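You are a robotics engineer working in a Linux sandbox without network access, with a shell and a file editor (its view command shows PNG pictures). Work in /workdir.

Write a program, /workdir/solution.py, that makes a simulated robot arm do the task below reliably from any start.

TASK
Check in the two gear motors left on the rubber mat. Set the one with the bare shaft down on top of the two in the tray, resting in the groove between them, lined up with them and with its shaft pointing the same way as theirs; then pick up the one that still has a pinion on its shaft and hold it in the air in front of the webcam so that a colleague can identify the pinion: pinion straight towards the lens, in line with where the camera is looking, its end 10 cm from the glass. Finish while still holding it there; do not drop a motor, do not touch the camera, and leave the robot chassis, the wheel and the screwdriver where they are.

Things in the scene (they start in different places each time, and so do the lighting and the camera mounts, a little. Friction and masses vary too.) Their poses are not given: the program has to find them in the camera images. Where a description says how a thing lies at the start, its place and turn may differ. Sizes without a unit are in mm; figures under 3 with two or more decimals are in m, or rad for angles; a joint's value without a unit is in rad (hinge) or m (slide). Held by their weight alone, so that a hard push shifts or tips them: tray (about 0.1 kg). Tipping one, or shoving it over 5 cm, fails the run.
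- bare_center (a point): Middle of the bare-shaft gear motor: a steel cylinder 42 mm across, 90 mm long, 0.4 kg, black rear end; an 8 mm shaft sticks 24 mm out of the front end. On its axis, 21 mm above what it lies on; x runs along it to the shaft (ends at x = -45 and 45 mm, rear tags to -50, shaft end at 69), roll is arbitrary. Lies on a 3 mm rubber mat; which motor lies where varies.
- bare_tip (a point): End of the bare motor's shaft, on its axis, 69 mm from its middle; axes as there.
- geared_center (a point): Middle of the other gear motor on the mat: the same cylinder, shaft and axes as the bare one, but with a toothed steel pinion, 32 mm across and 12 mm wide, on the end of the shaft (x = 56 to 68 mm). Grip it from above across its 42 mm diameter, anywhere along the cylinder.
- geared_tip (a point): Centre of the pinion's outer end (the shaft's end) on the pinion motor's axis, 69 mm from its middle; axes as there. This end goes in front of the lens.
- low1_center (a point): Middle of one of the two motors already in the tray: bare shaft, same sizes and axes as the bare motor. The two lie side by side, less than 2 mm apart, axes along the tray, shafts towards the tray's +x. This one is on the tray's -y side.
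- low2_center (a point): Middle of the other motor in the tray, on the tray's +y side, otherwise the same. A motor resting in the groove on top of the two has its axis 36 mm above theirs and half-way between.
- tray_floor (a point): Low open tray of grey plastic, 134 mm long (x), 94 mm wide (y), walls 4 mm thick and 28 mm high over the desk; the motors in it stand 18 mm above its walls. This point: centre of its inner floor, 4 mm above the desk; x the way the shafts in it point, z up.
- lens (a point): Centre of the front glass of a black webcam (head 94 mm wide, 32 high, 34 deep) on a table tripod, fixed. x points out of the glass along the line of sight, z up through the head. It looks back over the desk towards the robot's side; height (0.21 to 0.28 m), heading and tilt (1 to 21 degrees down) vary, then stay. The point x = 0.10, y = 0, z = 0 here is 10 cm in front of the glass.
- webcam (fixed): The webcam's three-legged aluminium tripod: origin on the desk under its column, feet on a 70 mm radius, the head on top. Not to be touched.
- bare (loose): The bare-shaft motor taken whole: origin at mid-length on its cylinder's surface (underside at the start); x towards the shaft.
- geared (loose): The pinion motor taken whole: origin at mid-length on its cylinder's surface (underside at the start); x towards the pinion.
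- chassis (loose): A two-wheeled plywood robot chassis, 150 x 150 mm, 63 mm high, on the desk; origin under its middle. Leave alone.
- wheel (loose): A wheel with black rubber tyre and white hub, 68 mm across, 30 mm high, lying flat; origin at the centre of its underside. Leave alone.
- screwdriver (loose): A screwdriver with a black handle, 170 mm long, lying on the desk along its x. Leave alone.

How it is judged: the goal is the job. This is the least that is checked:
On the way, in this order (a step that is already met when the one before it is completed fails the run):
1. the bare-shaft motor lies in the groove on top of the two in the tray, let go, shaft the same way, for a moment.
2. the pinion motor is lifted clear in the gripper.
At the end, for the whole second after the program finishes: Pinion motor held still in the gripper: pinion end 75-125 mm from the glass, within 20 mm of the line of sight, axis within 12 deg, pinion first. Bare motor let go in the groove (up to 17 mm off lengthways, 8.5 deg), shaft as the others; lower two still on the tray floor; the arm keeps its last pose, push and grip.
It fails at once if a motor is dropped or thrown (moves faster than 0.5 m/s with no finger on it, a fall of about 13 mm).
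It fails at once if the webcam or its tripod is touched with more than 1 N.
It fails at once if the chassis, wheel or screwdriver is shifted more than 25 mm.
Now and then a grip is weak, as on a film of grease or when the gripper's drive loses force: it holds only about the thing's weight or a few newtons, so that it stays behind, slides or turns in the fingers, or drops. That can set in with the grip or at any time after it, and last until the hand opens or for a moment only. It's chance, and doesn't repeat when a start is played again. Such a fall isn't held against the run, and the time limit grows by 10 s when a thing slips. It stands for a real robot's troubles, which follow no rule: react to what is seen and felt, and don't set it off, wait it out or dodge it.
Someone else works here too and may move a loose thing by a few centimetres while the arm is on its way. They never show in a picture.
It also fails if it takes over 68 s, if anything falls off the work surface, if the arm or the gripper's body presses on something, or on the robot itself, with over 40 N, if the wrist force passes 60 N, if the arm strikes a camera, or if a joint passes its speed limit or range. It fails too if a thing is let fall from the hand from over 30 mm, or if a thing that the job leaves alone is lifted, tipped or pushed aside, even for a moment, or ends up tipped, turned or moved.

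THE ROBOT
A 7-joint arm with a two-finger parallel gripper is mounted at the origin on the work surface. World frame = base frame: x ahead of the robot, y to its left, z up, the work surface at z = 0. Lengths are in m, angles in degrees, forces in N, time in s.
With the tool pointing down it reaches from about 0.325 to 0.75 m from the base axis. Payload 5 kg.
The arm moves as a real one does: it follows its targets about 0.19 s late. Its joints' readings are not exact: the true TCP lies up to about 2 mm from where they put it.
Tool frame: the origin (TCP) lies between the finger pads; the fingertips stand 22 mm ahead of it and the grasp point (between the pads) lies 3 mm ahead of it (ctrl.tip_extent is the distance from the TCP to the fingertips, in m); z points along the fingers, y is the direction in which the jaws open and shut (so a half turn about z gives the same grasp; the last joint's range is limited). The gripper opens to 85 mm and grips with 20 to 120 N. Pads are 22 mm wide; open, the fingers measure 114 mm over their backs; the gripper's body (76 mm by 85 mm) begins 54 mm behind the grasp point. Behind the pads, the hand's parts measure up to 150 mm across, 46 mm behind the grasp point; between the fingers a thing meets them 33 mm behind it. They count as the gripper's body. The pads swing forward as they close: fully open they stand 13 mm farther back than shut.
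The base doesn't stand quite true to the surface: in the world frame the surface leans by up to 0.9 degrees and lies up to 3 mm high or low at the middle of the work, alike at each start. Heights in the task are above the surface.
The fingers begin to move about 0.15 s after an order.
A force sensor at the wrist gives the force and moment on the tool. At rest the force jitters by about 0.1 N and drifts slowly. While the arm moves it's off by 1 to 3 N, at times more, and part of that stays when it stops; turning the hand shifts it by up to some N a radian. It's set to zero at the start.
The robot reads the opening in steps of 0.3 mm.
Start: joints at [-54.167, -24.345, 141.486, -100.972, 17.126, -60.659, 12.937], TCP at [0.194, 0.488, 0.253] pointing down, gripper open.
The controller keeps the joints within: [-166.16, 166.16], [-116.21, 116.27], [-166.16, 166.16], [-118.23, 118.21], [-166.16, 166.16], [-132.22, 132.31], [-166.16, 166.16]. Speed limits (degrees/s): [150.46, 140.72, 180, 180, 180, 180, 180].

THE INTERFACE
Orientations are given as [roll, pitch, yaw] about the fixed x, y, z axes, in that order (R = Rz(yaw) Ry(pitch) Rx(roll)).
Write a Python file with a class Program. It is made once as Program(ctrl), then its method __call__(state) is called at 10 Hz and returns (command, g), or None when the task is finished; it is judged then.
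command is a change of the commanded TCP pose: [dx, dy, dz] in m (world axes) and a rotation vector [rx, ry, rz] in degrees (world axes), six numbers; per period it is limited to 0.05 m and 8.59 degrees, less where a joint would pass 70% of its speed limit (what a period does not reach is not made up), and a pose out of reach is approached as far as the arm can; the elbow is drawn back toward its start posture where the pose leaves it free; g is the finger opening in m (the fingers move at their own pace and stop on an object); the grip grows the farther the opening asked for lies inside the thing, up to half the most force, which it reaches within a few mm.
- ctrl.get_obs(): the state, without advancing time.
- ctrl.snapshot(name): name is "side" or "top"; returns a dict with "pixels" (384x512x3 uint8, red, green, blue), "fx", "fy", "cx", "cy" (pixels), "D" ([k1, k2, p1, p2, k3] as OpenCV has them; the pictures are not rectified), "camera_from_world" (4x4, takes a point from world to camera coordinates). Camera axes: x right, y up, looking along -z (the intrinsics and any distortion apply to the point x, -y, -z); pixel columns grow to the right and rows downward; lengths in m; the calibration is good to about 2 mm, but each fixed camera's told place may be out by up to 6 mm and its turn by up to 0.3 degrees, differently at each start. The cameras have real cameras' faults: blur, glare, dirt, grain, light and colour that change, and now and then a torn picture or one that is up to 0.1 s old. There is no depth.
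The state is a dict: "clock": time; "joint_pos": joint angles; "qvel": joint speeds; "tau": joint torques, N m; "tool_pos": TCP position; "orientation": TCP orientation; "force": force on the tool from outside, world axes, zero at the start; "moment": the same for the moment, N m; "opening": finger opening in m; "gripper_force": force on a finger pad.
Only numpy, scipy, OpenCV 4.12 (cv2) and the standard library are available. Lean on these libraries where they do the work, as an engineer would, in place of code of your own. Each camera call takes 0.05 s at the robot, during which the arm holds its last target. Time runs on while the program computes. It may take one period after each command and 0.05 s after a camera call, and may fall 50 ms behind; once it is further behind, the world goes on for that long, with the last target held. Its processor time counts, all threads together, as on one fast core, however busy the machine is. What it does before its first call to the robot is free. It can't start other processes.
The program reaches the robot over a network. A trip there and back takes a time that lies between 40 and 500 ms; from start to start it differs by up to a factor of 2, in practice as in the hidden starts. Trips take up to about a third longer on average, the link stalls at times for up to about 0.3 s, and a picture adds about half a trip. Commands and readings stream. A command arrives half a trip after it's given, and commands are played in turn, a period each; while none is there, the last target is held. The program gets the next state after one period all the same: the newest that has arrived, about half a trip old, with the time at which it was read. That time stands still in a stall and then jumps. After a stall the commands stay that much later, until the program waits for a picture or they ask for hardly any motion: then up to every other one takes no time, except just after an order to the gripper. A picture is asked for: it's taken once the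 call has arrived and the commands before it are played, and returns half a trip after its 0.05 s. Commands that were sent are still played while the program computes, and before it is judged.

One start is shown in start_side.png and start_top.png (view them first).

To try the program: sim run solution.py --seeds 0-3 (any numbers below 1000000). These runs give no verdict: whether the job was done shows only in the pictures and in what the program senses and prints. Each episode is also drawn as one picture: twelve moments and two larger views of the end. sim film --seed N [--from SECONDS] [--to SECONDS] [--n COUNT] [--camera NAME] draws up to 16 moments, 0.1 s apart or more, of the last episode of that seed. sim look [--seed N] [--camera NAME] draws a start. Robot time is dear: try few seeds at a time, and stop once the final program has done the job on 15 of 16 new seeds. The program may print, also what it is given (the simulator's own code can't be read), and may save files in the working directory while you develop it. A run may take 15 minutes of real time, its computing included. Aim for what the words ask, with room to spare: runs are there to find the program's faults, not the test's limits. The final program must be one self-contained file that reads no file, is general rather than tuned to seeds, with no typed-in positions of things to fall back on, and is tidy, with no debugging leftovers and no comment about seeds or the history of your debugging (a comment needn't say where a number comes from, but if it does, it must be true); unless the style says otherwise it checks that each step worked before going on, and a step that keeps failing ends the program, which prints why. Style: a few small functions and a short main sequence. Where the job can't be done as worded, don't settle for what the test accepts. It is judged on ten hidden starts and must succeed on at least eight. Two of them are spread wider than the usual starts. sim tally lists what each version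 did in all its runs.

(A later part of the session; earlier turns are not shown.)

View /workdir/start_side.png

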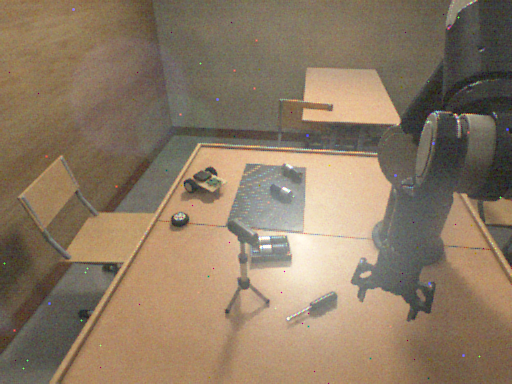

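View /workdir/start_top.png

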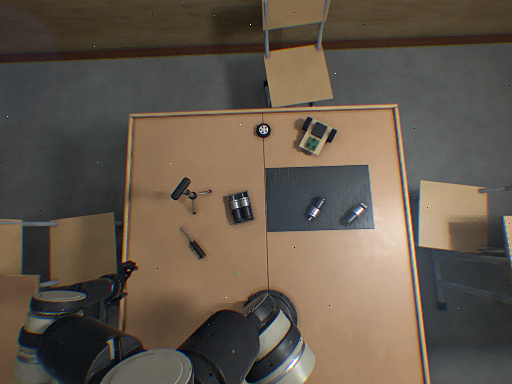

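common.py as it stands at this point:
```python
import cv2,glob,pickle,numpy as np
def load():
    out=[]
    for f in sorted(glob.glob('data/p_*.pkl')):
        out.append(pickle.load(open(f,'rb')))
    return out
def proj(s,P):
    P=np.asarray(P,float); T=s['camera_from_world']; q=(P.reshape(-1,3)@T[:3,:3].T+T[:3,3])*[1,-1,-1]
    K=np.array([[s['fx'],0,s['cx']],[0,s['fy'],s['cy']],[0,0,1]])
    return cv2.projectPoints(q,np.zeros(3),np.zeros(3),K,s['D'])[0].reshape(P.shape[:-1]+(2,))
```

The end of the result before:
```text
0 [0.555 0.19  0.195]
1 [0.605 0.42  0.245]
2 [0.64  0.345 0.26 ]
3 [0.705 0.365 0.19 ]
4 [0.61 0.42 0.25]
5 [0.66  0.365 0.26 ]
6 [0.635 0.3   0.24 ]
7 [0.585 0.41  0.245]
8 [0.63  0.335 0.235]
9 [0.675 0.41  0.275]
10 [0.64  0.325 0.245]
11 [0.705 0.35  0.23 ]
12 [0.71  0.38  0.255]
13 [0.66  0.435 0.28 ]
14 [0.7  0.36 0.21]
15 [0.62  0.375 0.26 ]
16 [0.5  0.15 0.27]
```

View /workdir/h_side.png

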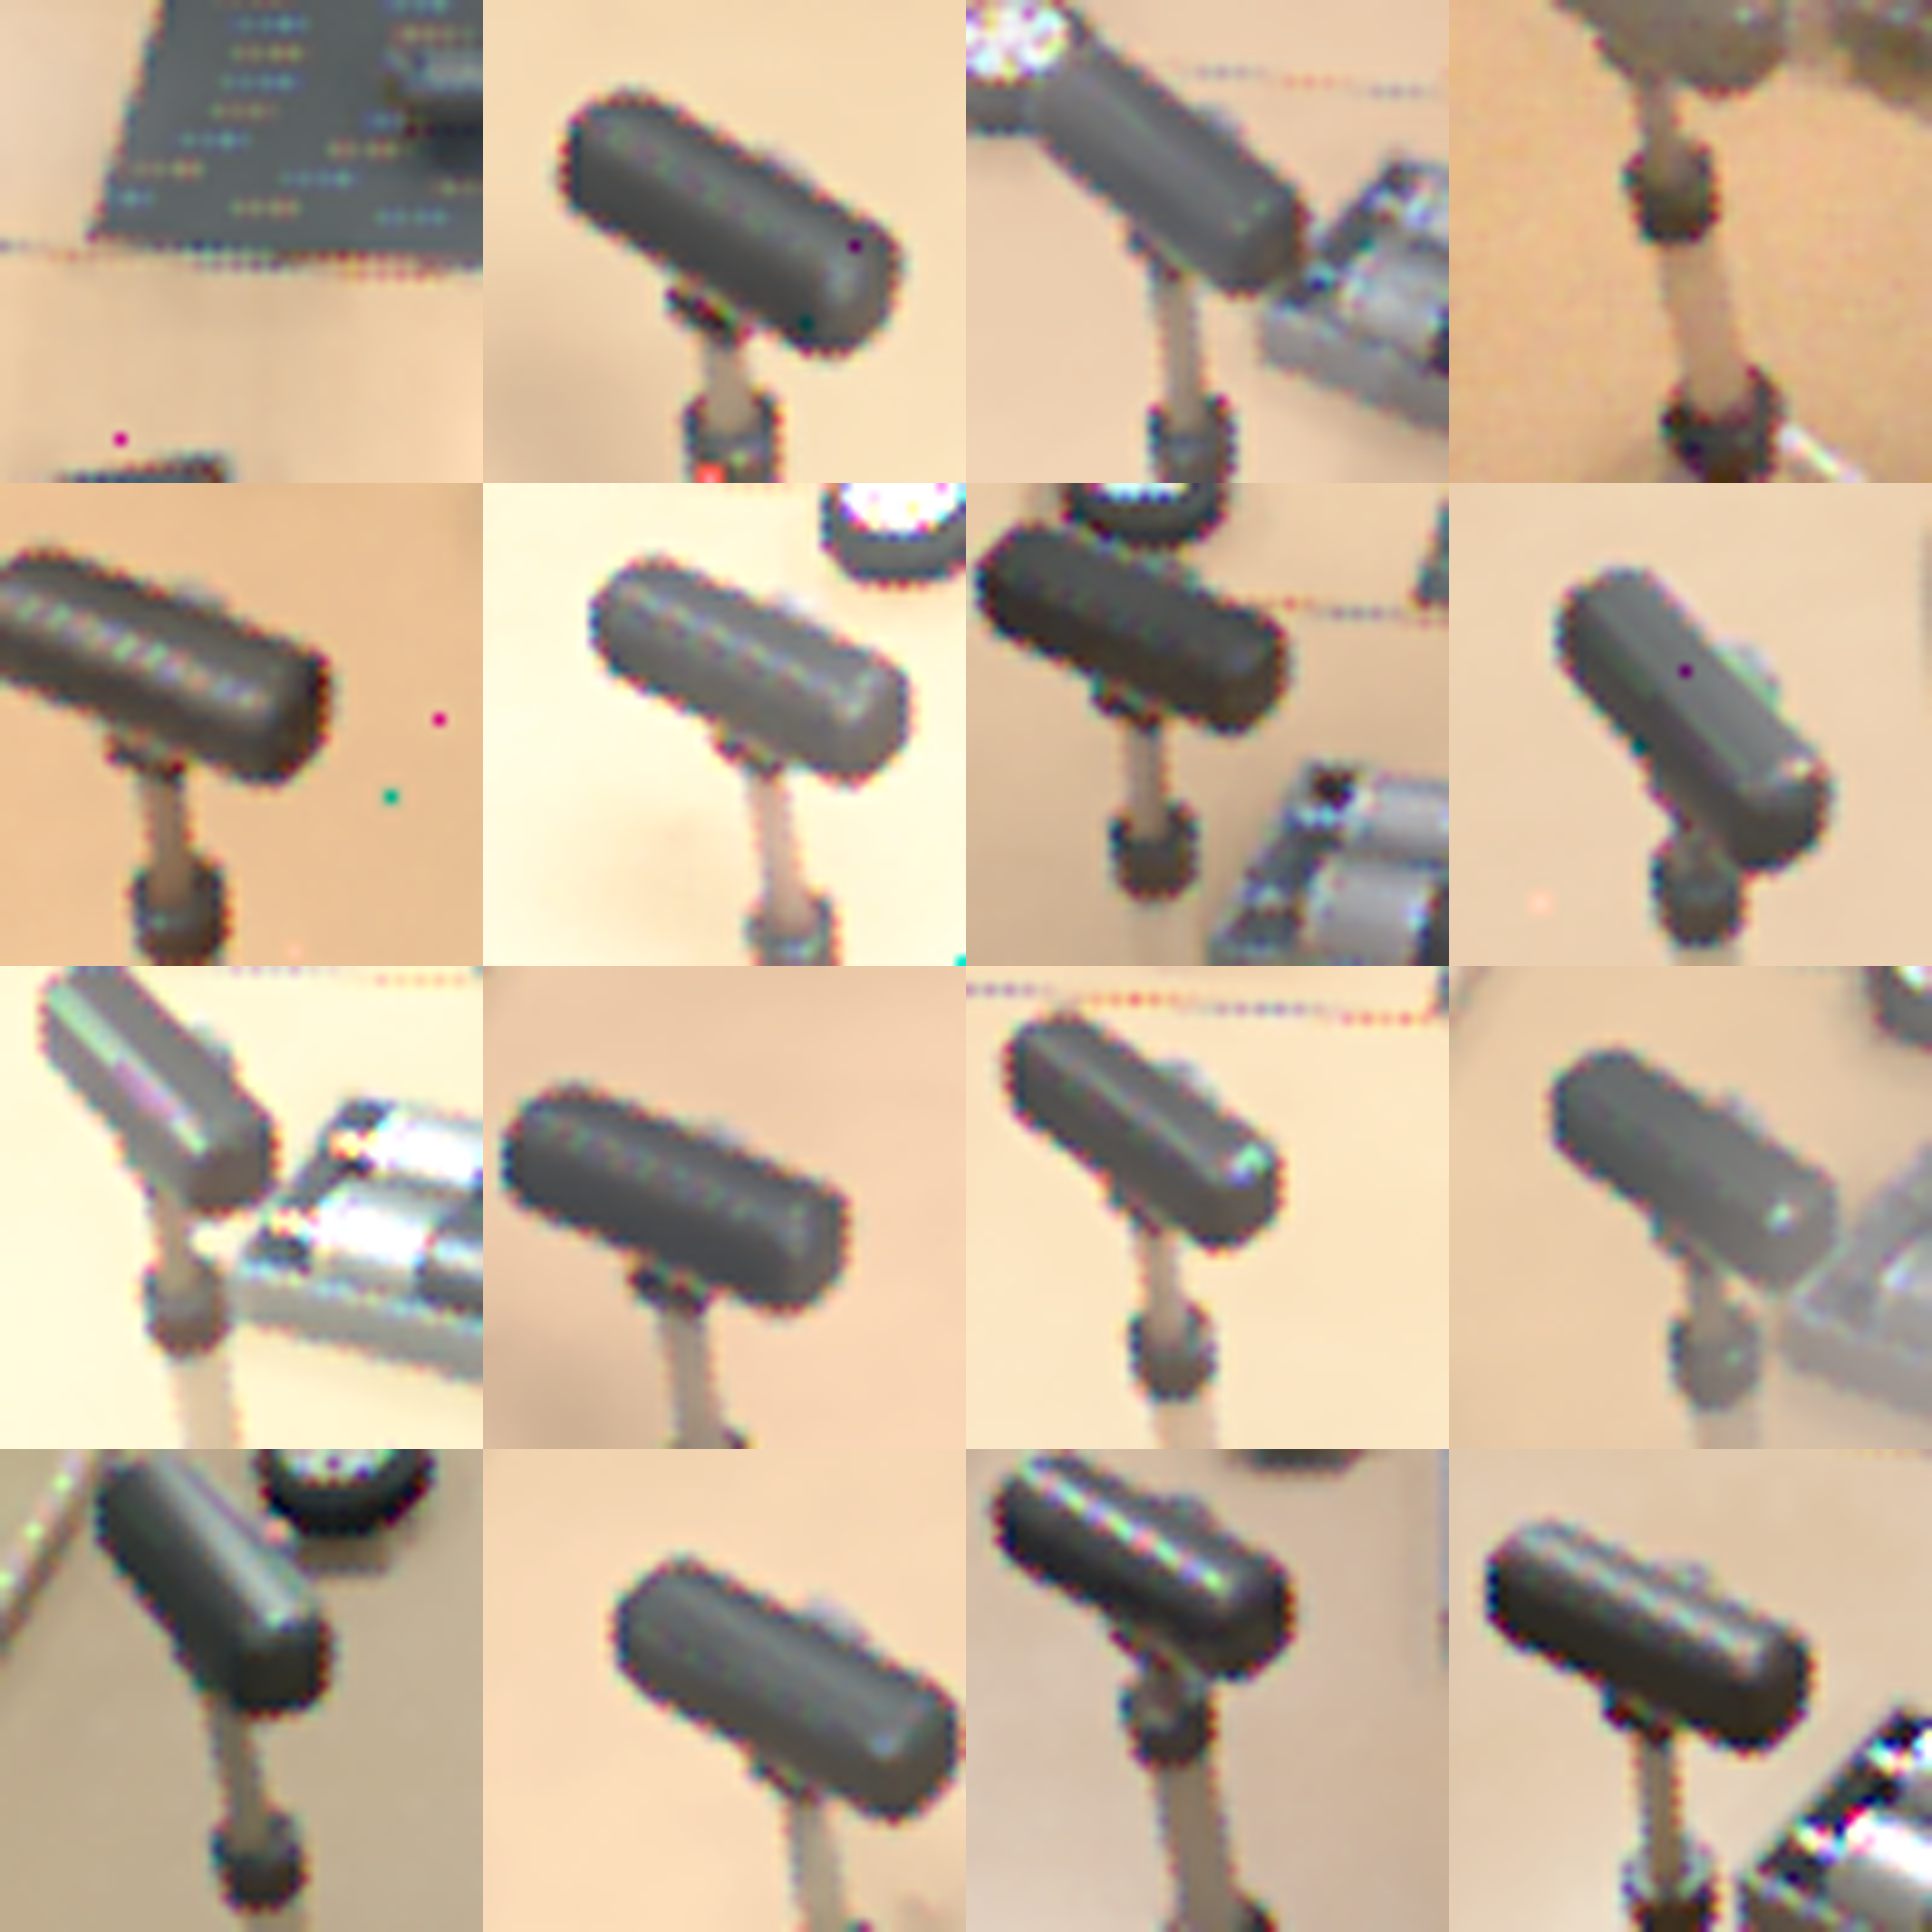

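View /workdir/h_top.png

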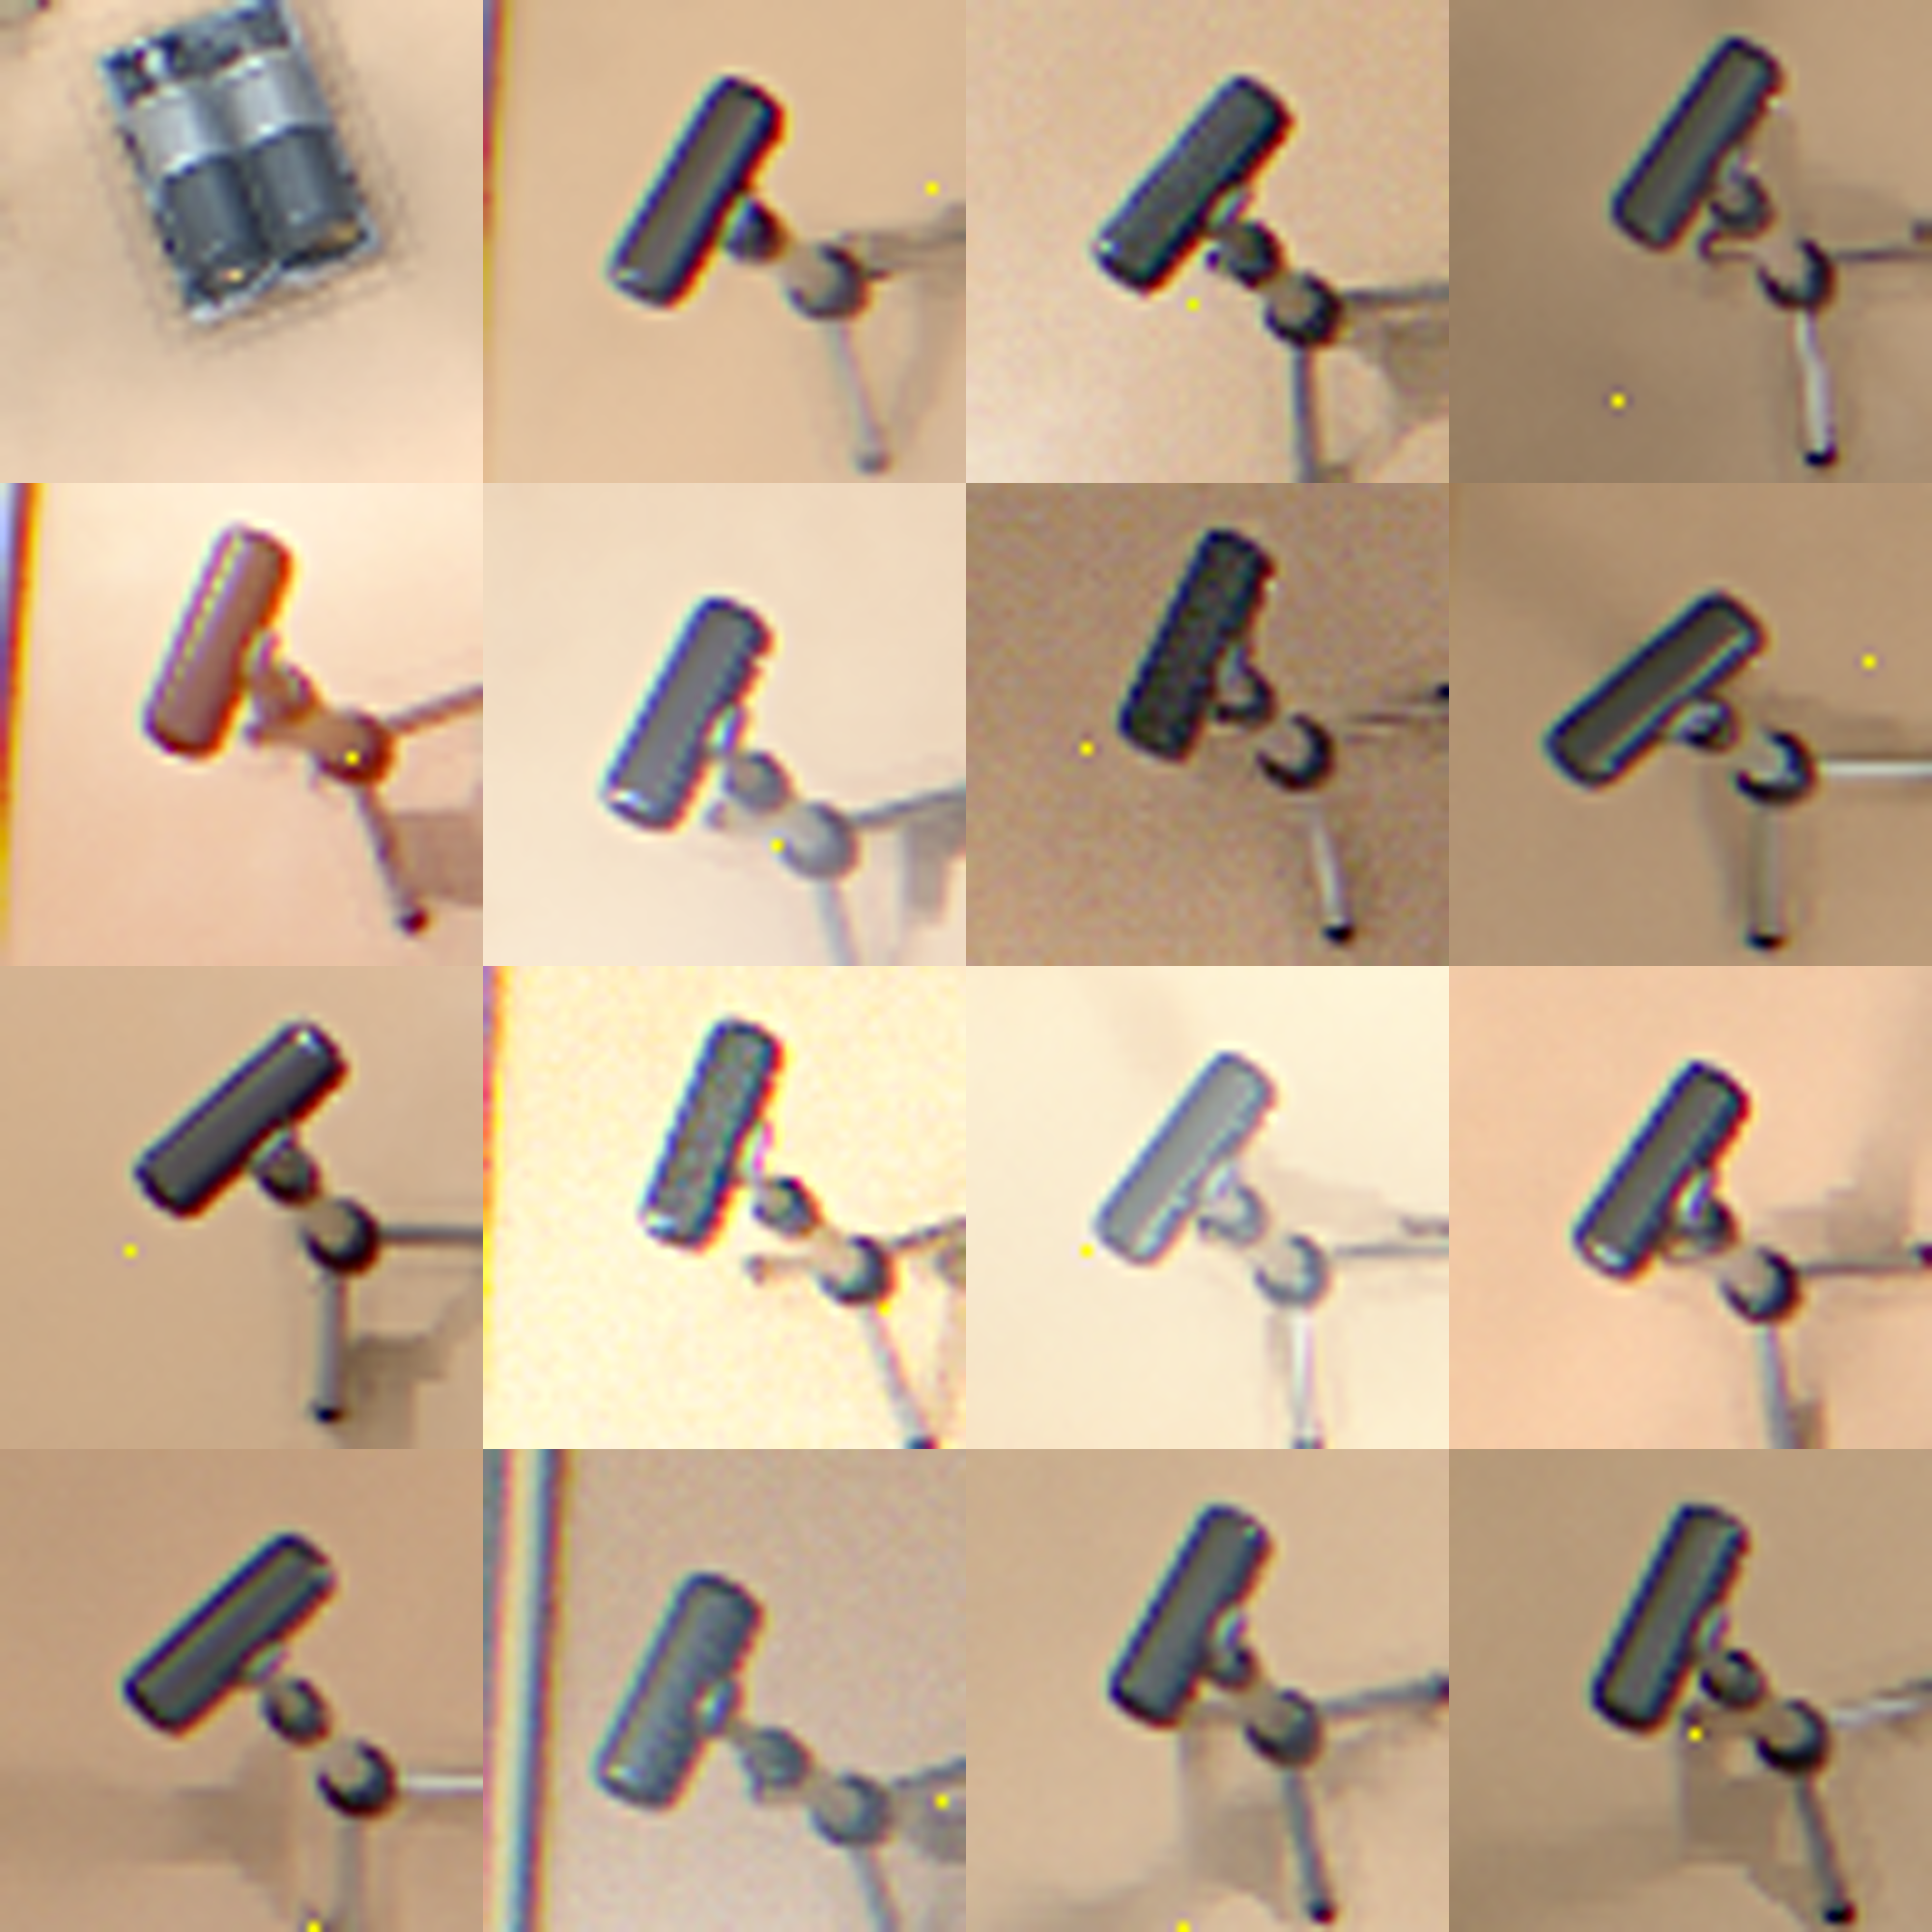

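```bash
cd /workdir; cat > t2.py <<'E'
from common import *
D=load()
np.set_printoptions(precision=1,suppress=True,linewidth=200)
xs=np.arange(.33,.78,.001);ys=np.arange(-.55,.08,.001)
g=np.stack(np.meshgrid(xs,ys,[.003],indexing='ij'),-1)[:,:,0]
R={'top':[],'side':[]}
for k,d in enumerate(D):
  for n in d:
    I=np.mean([s['pixels'] for s in d[n]],0).astype('f4')
    uv=proj(d[n][0],g).astype('f4'); o=cv2.remap(I[...,0],uv,None,cv2.INTER_LINEAR)
    gx=np.median(np.gradient(o,axis=0)[:,150:480],1); gy=np.median(np.gradient(o,axis=1)[120:320],0)
    gx=cv2.GaussianBlur(gx,(0,0),2).ravel();gy=cv2.GaussianBlur(gy,(0,0),2).ravel()
    R[n].append([xs[gx[:150].argmin()],xs[250+gx[250:].argmax()],ys[gy[:150].argmin()],ys[400+gy[400:].argmax()]])
for n in R:
    r=np.array(R[n])*1000;print(n,np.median(r,0),r.std(0));print((r-np.median(r,0)).T)
    T=D[0][n][0]['camera_from_world'];print(np.linalg.inv(T)[:3,3]*1000)
E
python3 t2.py
cat > probe2.py <<'E'
import numpy as np, pickle, time
from scipy.spatial.transform import Rotation as Rot
def rot(p): return Rot.from_euler('xyz',[180,p[4],p[3]],degrees=True)
class Program:
    def __init__(s,c): s.c=c; s.gen=None; s.log=[]; s.pics=[]; s.g=.085
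    def __call__(s,st):
        s.s=st
        if s.gen is None:
            s.p=np.r_[st['tool_pos'],st['orientation'][2],0]; s.gen=s.main()
        r=next(s.gen,None); s.log.append((st,s.p.copy(),s.g))
        if r is None: pickle.dump((s.log,s.pics),open(f'data/m_{time.time():.2f}.pkl','wb'))
        return r
    def step(s,p):
        c=np.r_[p[:3]-s.p[:3],(rot(p)*rot(s.p).inv()).as_rotvec(degrees=True)]; s.p=p.copy(); return c,s.g
    def move(s,p,T):
        p=np.array(p,float);a=s.p.copy()
        cy=lambda p:np.r_[np.hypot(p[0],p[1]),np.arctan2(p[1],p[0]),p[2:]]
        a,b=cy(a),cy(p);n=int(T*10)
        for i in range(1,n+1):
            q=a+(b-a)*(.5-.5*np.cos(np.pi*i/n)); yield s.step(np.r_[q[0]*np.cos(q[1]),q[0]*np.sin(q[1]),q[2:]])
    def wait(s,T):
        for i in range(int(T*10)): yield s.step(s.p)
    def rep(s,t,pic=True):
        np.set_printoptions(precision=4,suppress=True,linewidth=200)
        st=s.s;print(t,st['clock'],s.p,st['tool_pos'],st['orientation'].round(1),st['joint_pos'].round(0),st['force'].round(1))
        if pic: s.pics.append({n:s.c.snapshot(n) for n in('top','side')})
    def touch(s,x,y):
        yield from s.move([x,y,.08,0,0],1.5); yield from s.move([x,y,.034,0,0],.7); yield from s.wait(.6)
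        f=s.s['force'][2]
        while s.s['force'][2]-f<3 and s.p[2]>.01: yield s.step(s.p-[0,0,.0005,0,0])
        s.rep('touch',False); yield from s.move([x,y,.08,0,0],.6)
    def main(s):
        yield from s.move([.3,.3,.25,45,0],1.2)
        yield from s.move([.45,-.25,.15,-30,0],2); yield from s.wait(.7); s.rep('hover')
        yield from s.move([.45,-.25,.15,150,0],3.5); yield from s.wait(.7); s.rep('yaw+')
        yield from s.move([.45,-.25,.15,-210,0],6.5); yield from s.wait(.7); s.rep('yaw-')
        yield from s.move([.6,-.1,.12,-10,0],3.5); yield from s.wait(.7); s.rep('h2')
        yield from s.move([.52,.13,.15,0,0],1.5); yield from s.wait(.7); s.rep('tray')
        yield from s.move([.5,.2,.22,55,-20],1.5); yield from s.wait(.7); s.rep('pres')
        s.g=0
        yield from s.move([.36,0,.15,0,0],1.5); yield from s.wait(.7); s.rep('in')
        for p in ((.36,.15),(.36,-.42),(.62,-.41),(.62,-.06),(.45,-.06)): yield from s.touch(*p)
E
sim run probe2.py --seeds 0; ls pics
```

```text
top [ 359.  649. -474.   -4.] [3.6 4.1 4.2 5. ]
[[-4.  4.  7. -5.  2. -1.  0.  1.  0.  7. -4.  0.  0.  5. -1.  0. -4.]
 [-5.  4.  8. -7.  1. -3.  0.  0. -1.  6. -6. -1. -1.  5.  0.  0. -4.]
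 [11.  0. -1.  0. -7.  0. -4. -4. -3.  2.  0.  0.  3.  0.  3.  1. -8.]
 [ 8.  1. -1.  5. -7. -2. -5.  3. -4.  0. -2. -2.  6.  1. 12.  2. -7.]]
[ 316.2    8.3 1314.4]
side [ 362.  648. -458.    2.] [4.  4.  8.9 6.2]
[[  0.  -3.   8.   0.  -1.   1.   0.  -4.   3.   3.   6.  -2.   2.  -4.   3.  -6.   8.]
 [ -2.  -4.   9.   0.   0.  -1.   0.  -3.   2.   1.   6.  -2.   6.  -3.   4.  -5.   7.]
 [  2.  11.  10.   8.  -7.   6.   0. -14.   0.  24.  -3.  14.   0.  -2.  -5.   5.  -6.]
 [  0.   4.   6.   3.   2.  -3.  -1. -11.  -1.  13.  -6.   8.   7.  -3.  -3.  12.  -2.]]
[403.6 946.6 848. ]
seed 0: stopped at 68.00 s: out of time (68.0 s)
  peaks (forces smoothed over 0.04 s; joint_speed as a share of its limit): {'wrist_N': 1.77, 'joint_speed': 0.74}
  printed:
    hover 3.8667 [  0.45  -0.25   0.15 -30.     0.  ] [ 0.4509 -0.2483  0.1502] [-180.     0.   -29.8] [-150.  -41.  134. -107.   39.  -49.   -6.] [ 1.3 -2.1 -0.2]
    yaw+ 8.4417 [  0.45  -0.25   0.15 150.     0.  ] [ 0.45   -0.2498  0.1502] [-180.    0.  150.] [-165.  -29.  164. -109.   11.  -44. -158.] [-2.1 -1.   0.1]
    yaw- 15.9917 [   0.45   -0.25    0.15 -210.      0.  ] [ 0.4501 -0.2496  0.1502] [-180.    -0.   150.5] [-148.  -56.  116. -104.   59.  -61.  154.] [-2.  -0.9 -0. ]
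    h2 20.5583 [  0.6   -0.1    0.12 -10.     0.  ] [ 0.6001 -0.0998  0.1203] [-180.    -0.   -11.2] [-152.  -44.  161.  -88.   17.  -51.   15.] [ 1.4 -1.7  0. ]
    tray 23.1167 [0.52 0.13 0.15 0.   0.  ] [0.5205 0.1294 0.1504] [-180.    -0.    -1.3] [-118.  -34.  154. -104.   19.  -46.   27.] [ 1.2 -1.3  0.1]
    pres 25.8583 [  0.5    0.2    0.22  55.   -20.  ] [0.5002 0.1957 0.2155] [-179.3  -18.7   51.4] [ -96.  -20.  132. -118.   36.  -34.  -39.] [ 0.4 -0.   0.6]
    in 28.4083 [0.36 0.   0.15 0.   0.  ] [0.3861 0.0229 0.166 ] [-178.5   -1.5    4.2] [-133. -109.   53. -118.   94. -132.  -66.] [ 1.  -1.4  0.3]
    touch 36.5917 [0.36 0.15 0.01 0.   0.  ] [0.3983 0.1762 0.031 ] [-179.    -0.3    3.9] [-100. -116.   79. -118.  110. -111.  -35.] [ 1.2 -0.9  0.2]
    touch 44.7917 [ 0.36 -0.42  0.01  0.    0.  ] [ 0.4014 -0.331   0.0306] [-179.    -0.3    3.8] [-162.  -80.  113. -103.   85.  -67.  -86.] [ 1.2 -1.2 -0. ]
    touch 52.9917 [ 0.62 -0.41  0.01  0.    0.  ] [ 0.6512 -0.3034  0.0302] [179.9  -0.8   3.8] [-166.  -84.  118.  -57.   69.  -70.  -42.] [ 1.3 -1.1  0.3]
    touch 61.2 [ 0.62 -0.06  0.01  0.    0.  ] [0.6511 0.0464 0.0302] [179.9  -0.8   3.8] [-138.  -60.  155.  -79.   30.  -47.    4.] [ 1.4 -1.1 -0. ]
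seed 0 drawn, picture: /workdir/pics/film_18_0.png
1 run
film_18_0.png
look_1.png
part_0_0.png
```

View /workdir/pics/film_18_0.png

```bash
cd /workdir; ls data/m_*; sed -i 's/r=next(s.gen,None); s.log/r=next(s.gen,None) if st["clock"]<66 else None; s.log/' probe2.py; sim film --seed 0 --from 3.5 --to 28.5 --n 12 --camera top
```

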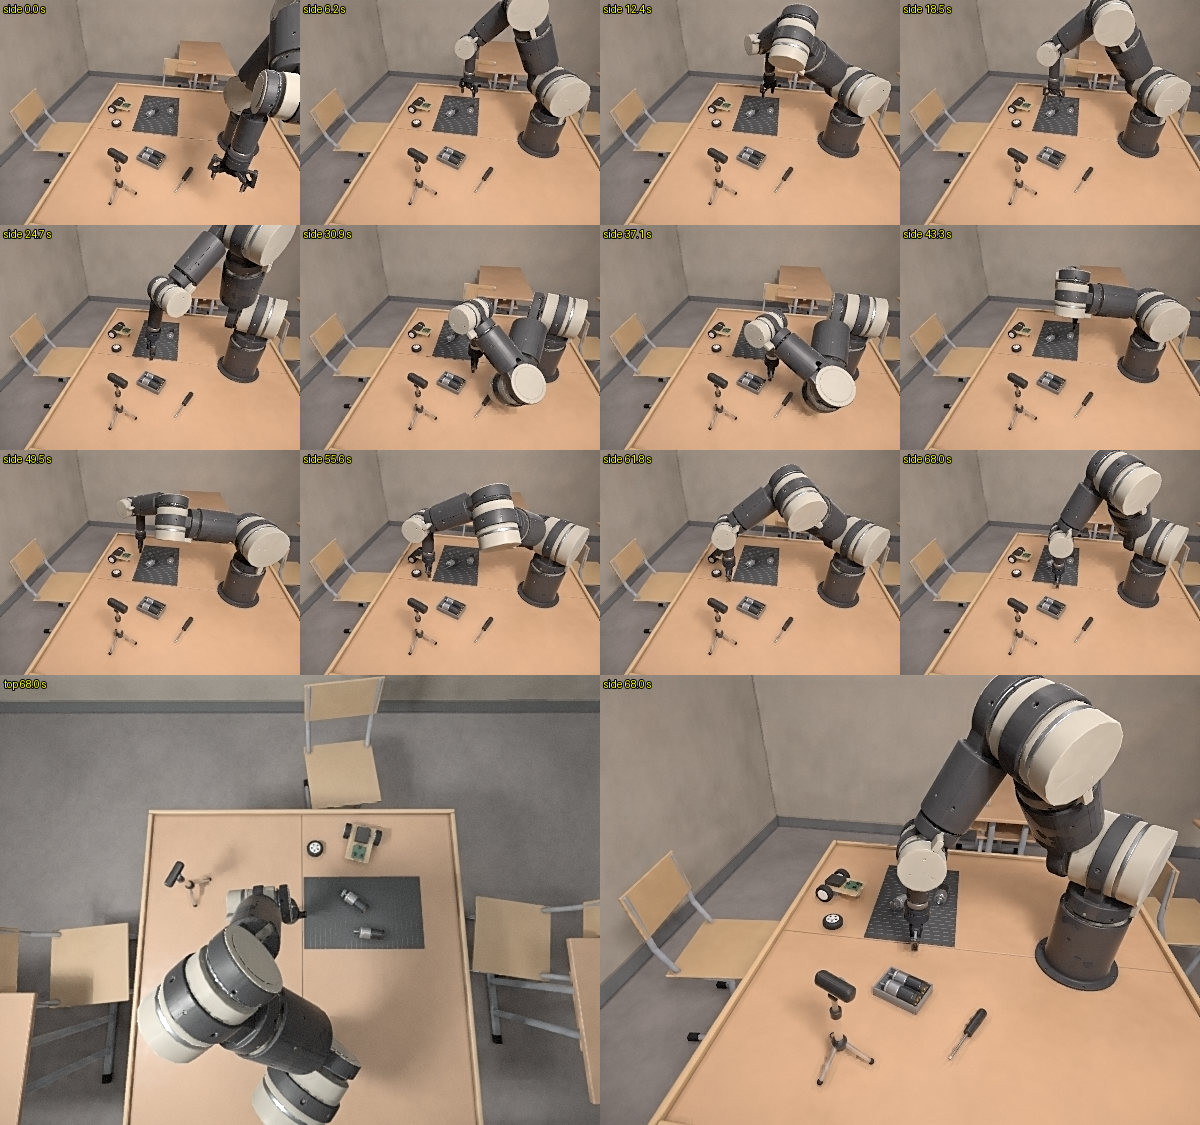

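```text
picture: /workdir/pics/part_1_0.png
ls: cannot access 'data/m_*': No such file or directory
```

View /workdir/pics/part_1_0.png

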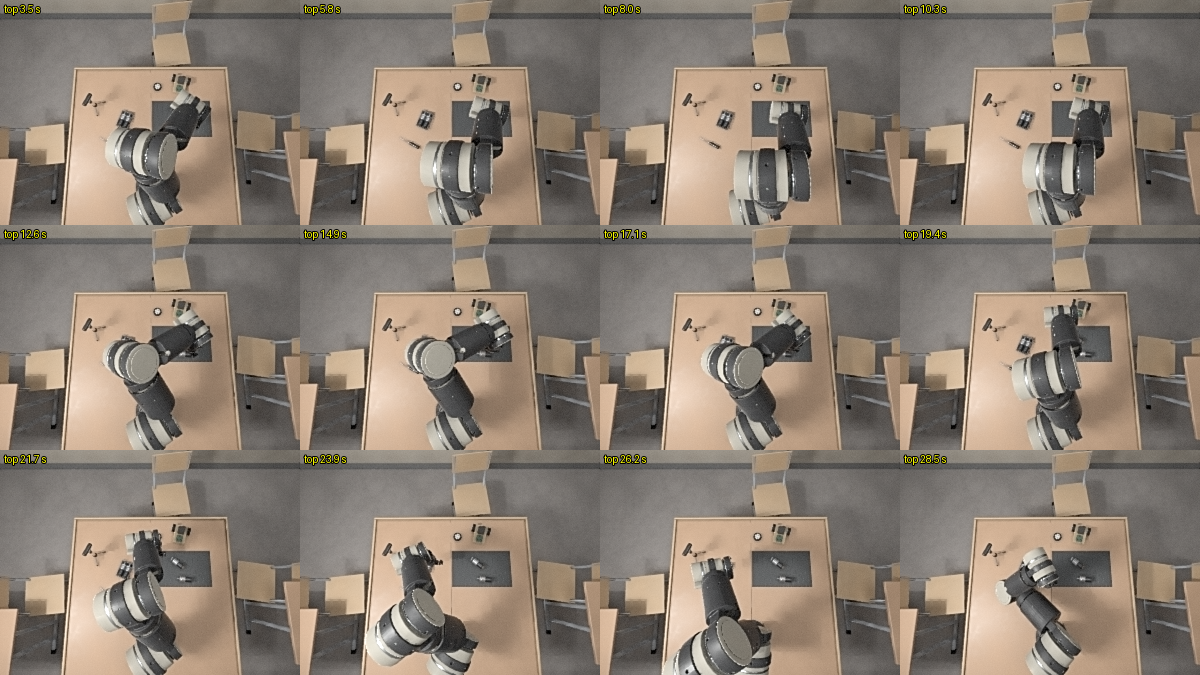

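```bash
cd /workdir; cat > kin.py <<'E'
import numpy as np, itertools
from scipy.optimize import least_squares
from scipy.spatial.transform import Rotation as Rot
rows=[([.19364,.4877,.25304],[179.97,.04,68.35],[-54.167,-24.37,141.495,-100.995,17.128,-60.659,12.937]),
([.4509,-.2483,.1502],[180,0,-29.8],[-150,-41,134,-107,39,-49,-6]),([.45,-.2498,.1502],[180,0,150],[-165,-29,164,-109,11,-44,-158]),
([.4501,-.2496,.1502],[180,0,150.5],[-148,-56,116,-104,59,-61,154]),([.6001,-.0998,.1203],[180,0,-11.2],[-152,-44,161,-88,17,-51,15]),
([.5205,.1294,.1504],[180,0,-1.3],[-118,-34,154,-104,19,-46,27]),([.5002,.1957,.2155],[-179.3,-18.7,51.4],[-96,-20,132,-118,36,-34,-39]),
([.3861,.0229,.166],[-178.5,-1.5,4.2],[-133,-109,53,-118,94,-132,-66]),([.3983,.1762,.031],[-179,-.3,3.9],[-100,-116,79,-118,110,-111,-35]),
([.4014,-.331,.0306],[-179,-.3,3.8],[-162,-80,113,-103,85,-67,-86]),([.6512,-.3034,.0302],[179.9,-.8,3.8],[-166,-84,118,-57,69,-70,-42]),([.6511,.0464,.0302],[179.9,-.8,3.8],[-138,-60,155,-79,30,-47,4])]
P,O,Q=[np.array([r[i] for r in rows],float) for i in range(3)];Q=np.radians(Q);O=Rot.from_euler('xyz',O,degrees=True)
def chain(s,a,b):
    R=Rot.from_euler('z',np.full(len(Q),a));Rs=[]
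    for i in range(7):
        R=R*Rot.from_euler('zy'[i%2],s[i]*Q[:,i]);Rs.append(R)
    return Rs,R*Rot.from_euler('z',b)
res=[]
for s in itertools.product((1,-1),repeat=5):
    s=(s[0],1)+s[1:4]+(s[4],1)
    for s7 in (1,-1):
      s=s[:6]+(s7,)
      r=min((least_squares(lambda x:(chain(s,*x)[1]*O.inv()).as_rotvec().ravel(),x0) for x0 in ([0,0],[3,0],[0,3],[3,3])),key=lambda r:r.cost);res.append((r.cost,s,r.x))
res.sort(key=lambda r:r[0])
for c,s,x in res[:4]:
    Rs,_=chain(s,*x)
    A=np.concatenate([np.tile(np.eye(3),(len(Q),1,1))[:,:,2:]]+[Rs[i].as_matrix()[:,:,2:] for i in (1,3,5)],2).reshape(-1,4)
    w=np.linalg.lstsq(A,P.ravel(),rcond=None)[0];print(c,s,np.degrees(x),w,(A@w-P.ravel()).std())
E
python3 kin.py
```

```text
0.0007770098948393204 (1, 1, 1, -1, 1, -1, 1) [ -0.45038505 179.5592639 ] [0.35166586 0.34701692 0.44586749 0.21563086] 0.10424426059676138
2.661311471195196 (1, 1, -1, -1, -1, -1, -1) [287.78421072 197.87320906] [0.51122744 0.46485616 0.31497966 0.48313006] 0.10535055894357756
6.088344496148559 (-1, 1, -1, -1, -1, -1, -1) [ 59.64531857 233.62036489] [ 1.51788407  0.26731341 -0.05133171  1.547222  ] 0.25667499461455257
7.104370342166605 (1, 1, -1, -1, -1, -1, 1) [-51.61467857 254.88731016] [0.31077367 0.50893883 0.20473604 0.34608966] 0.13516656787001477
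```

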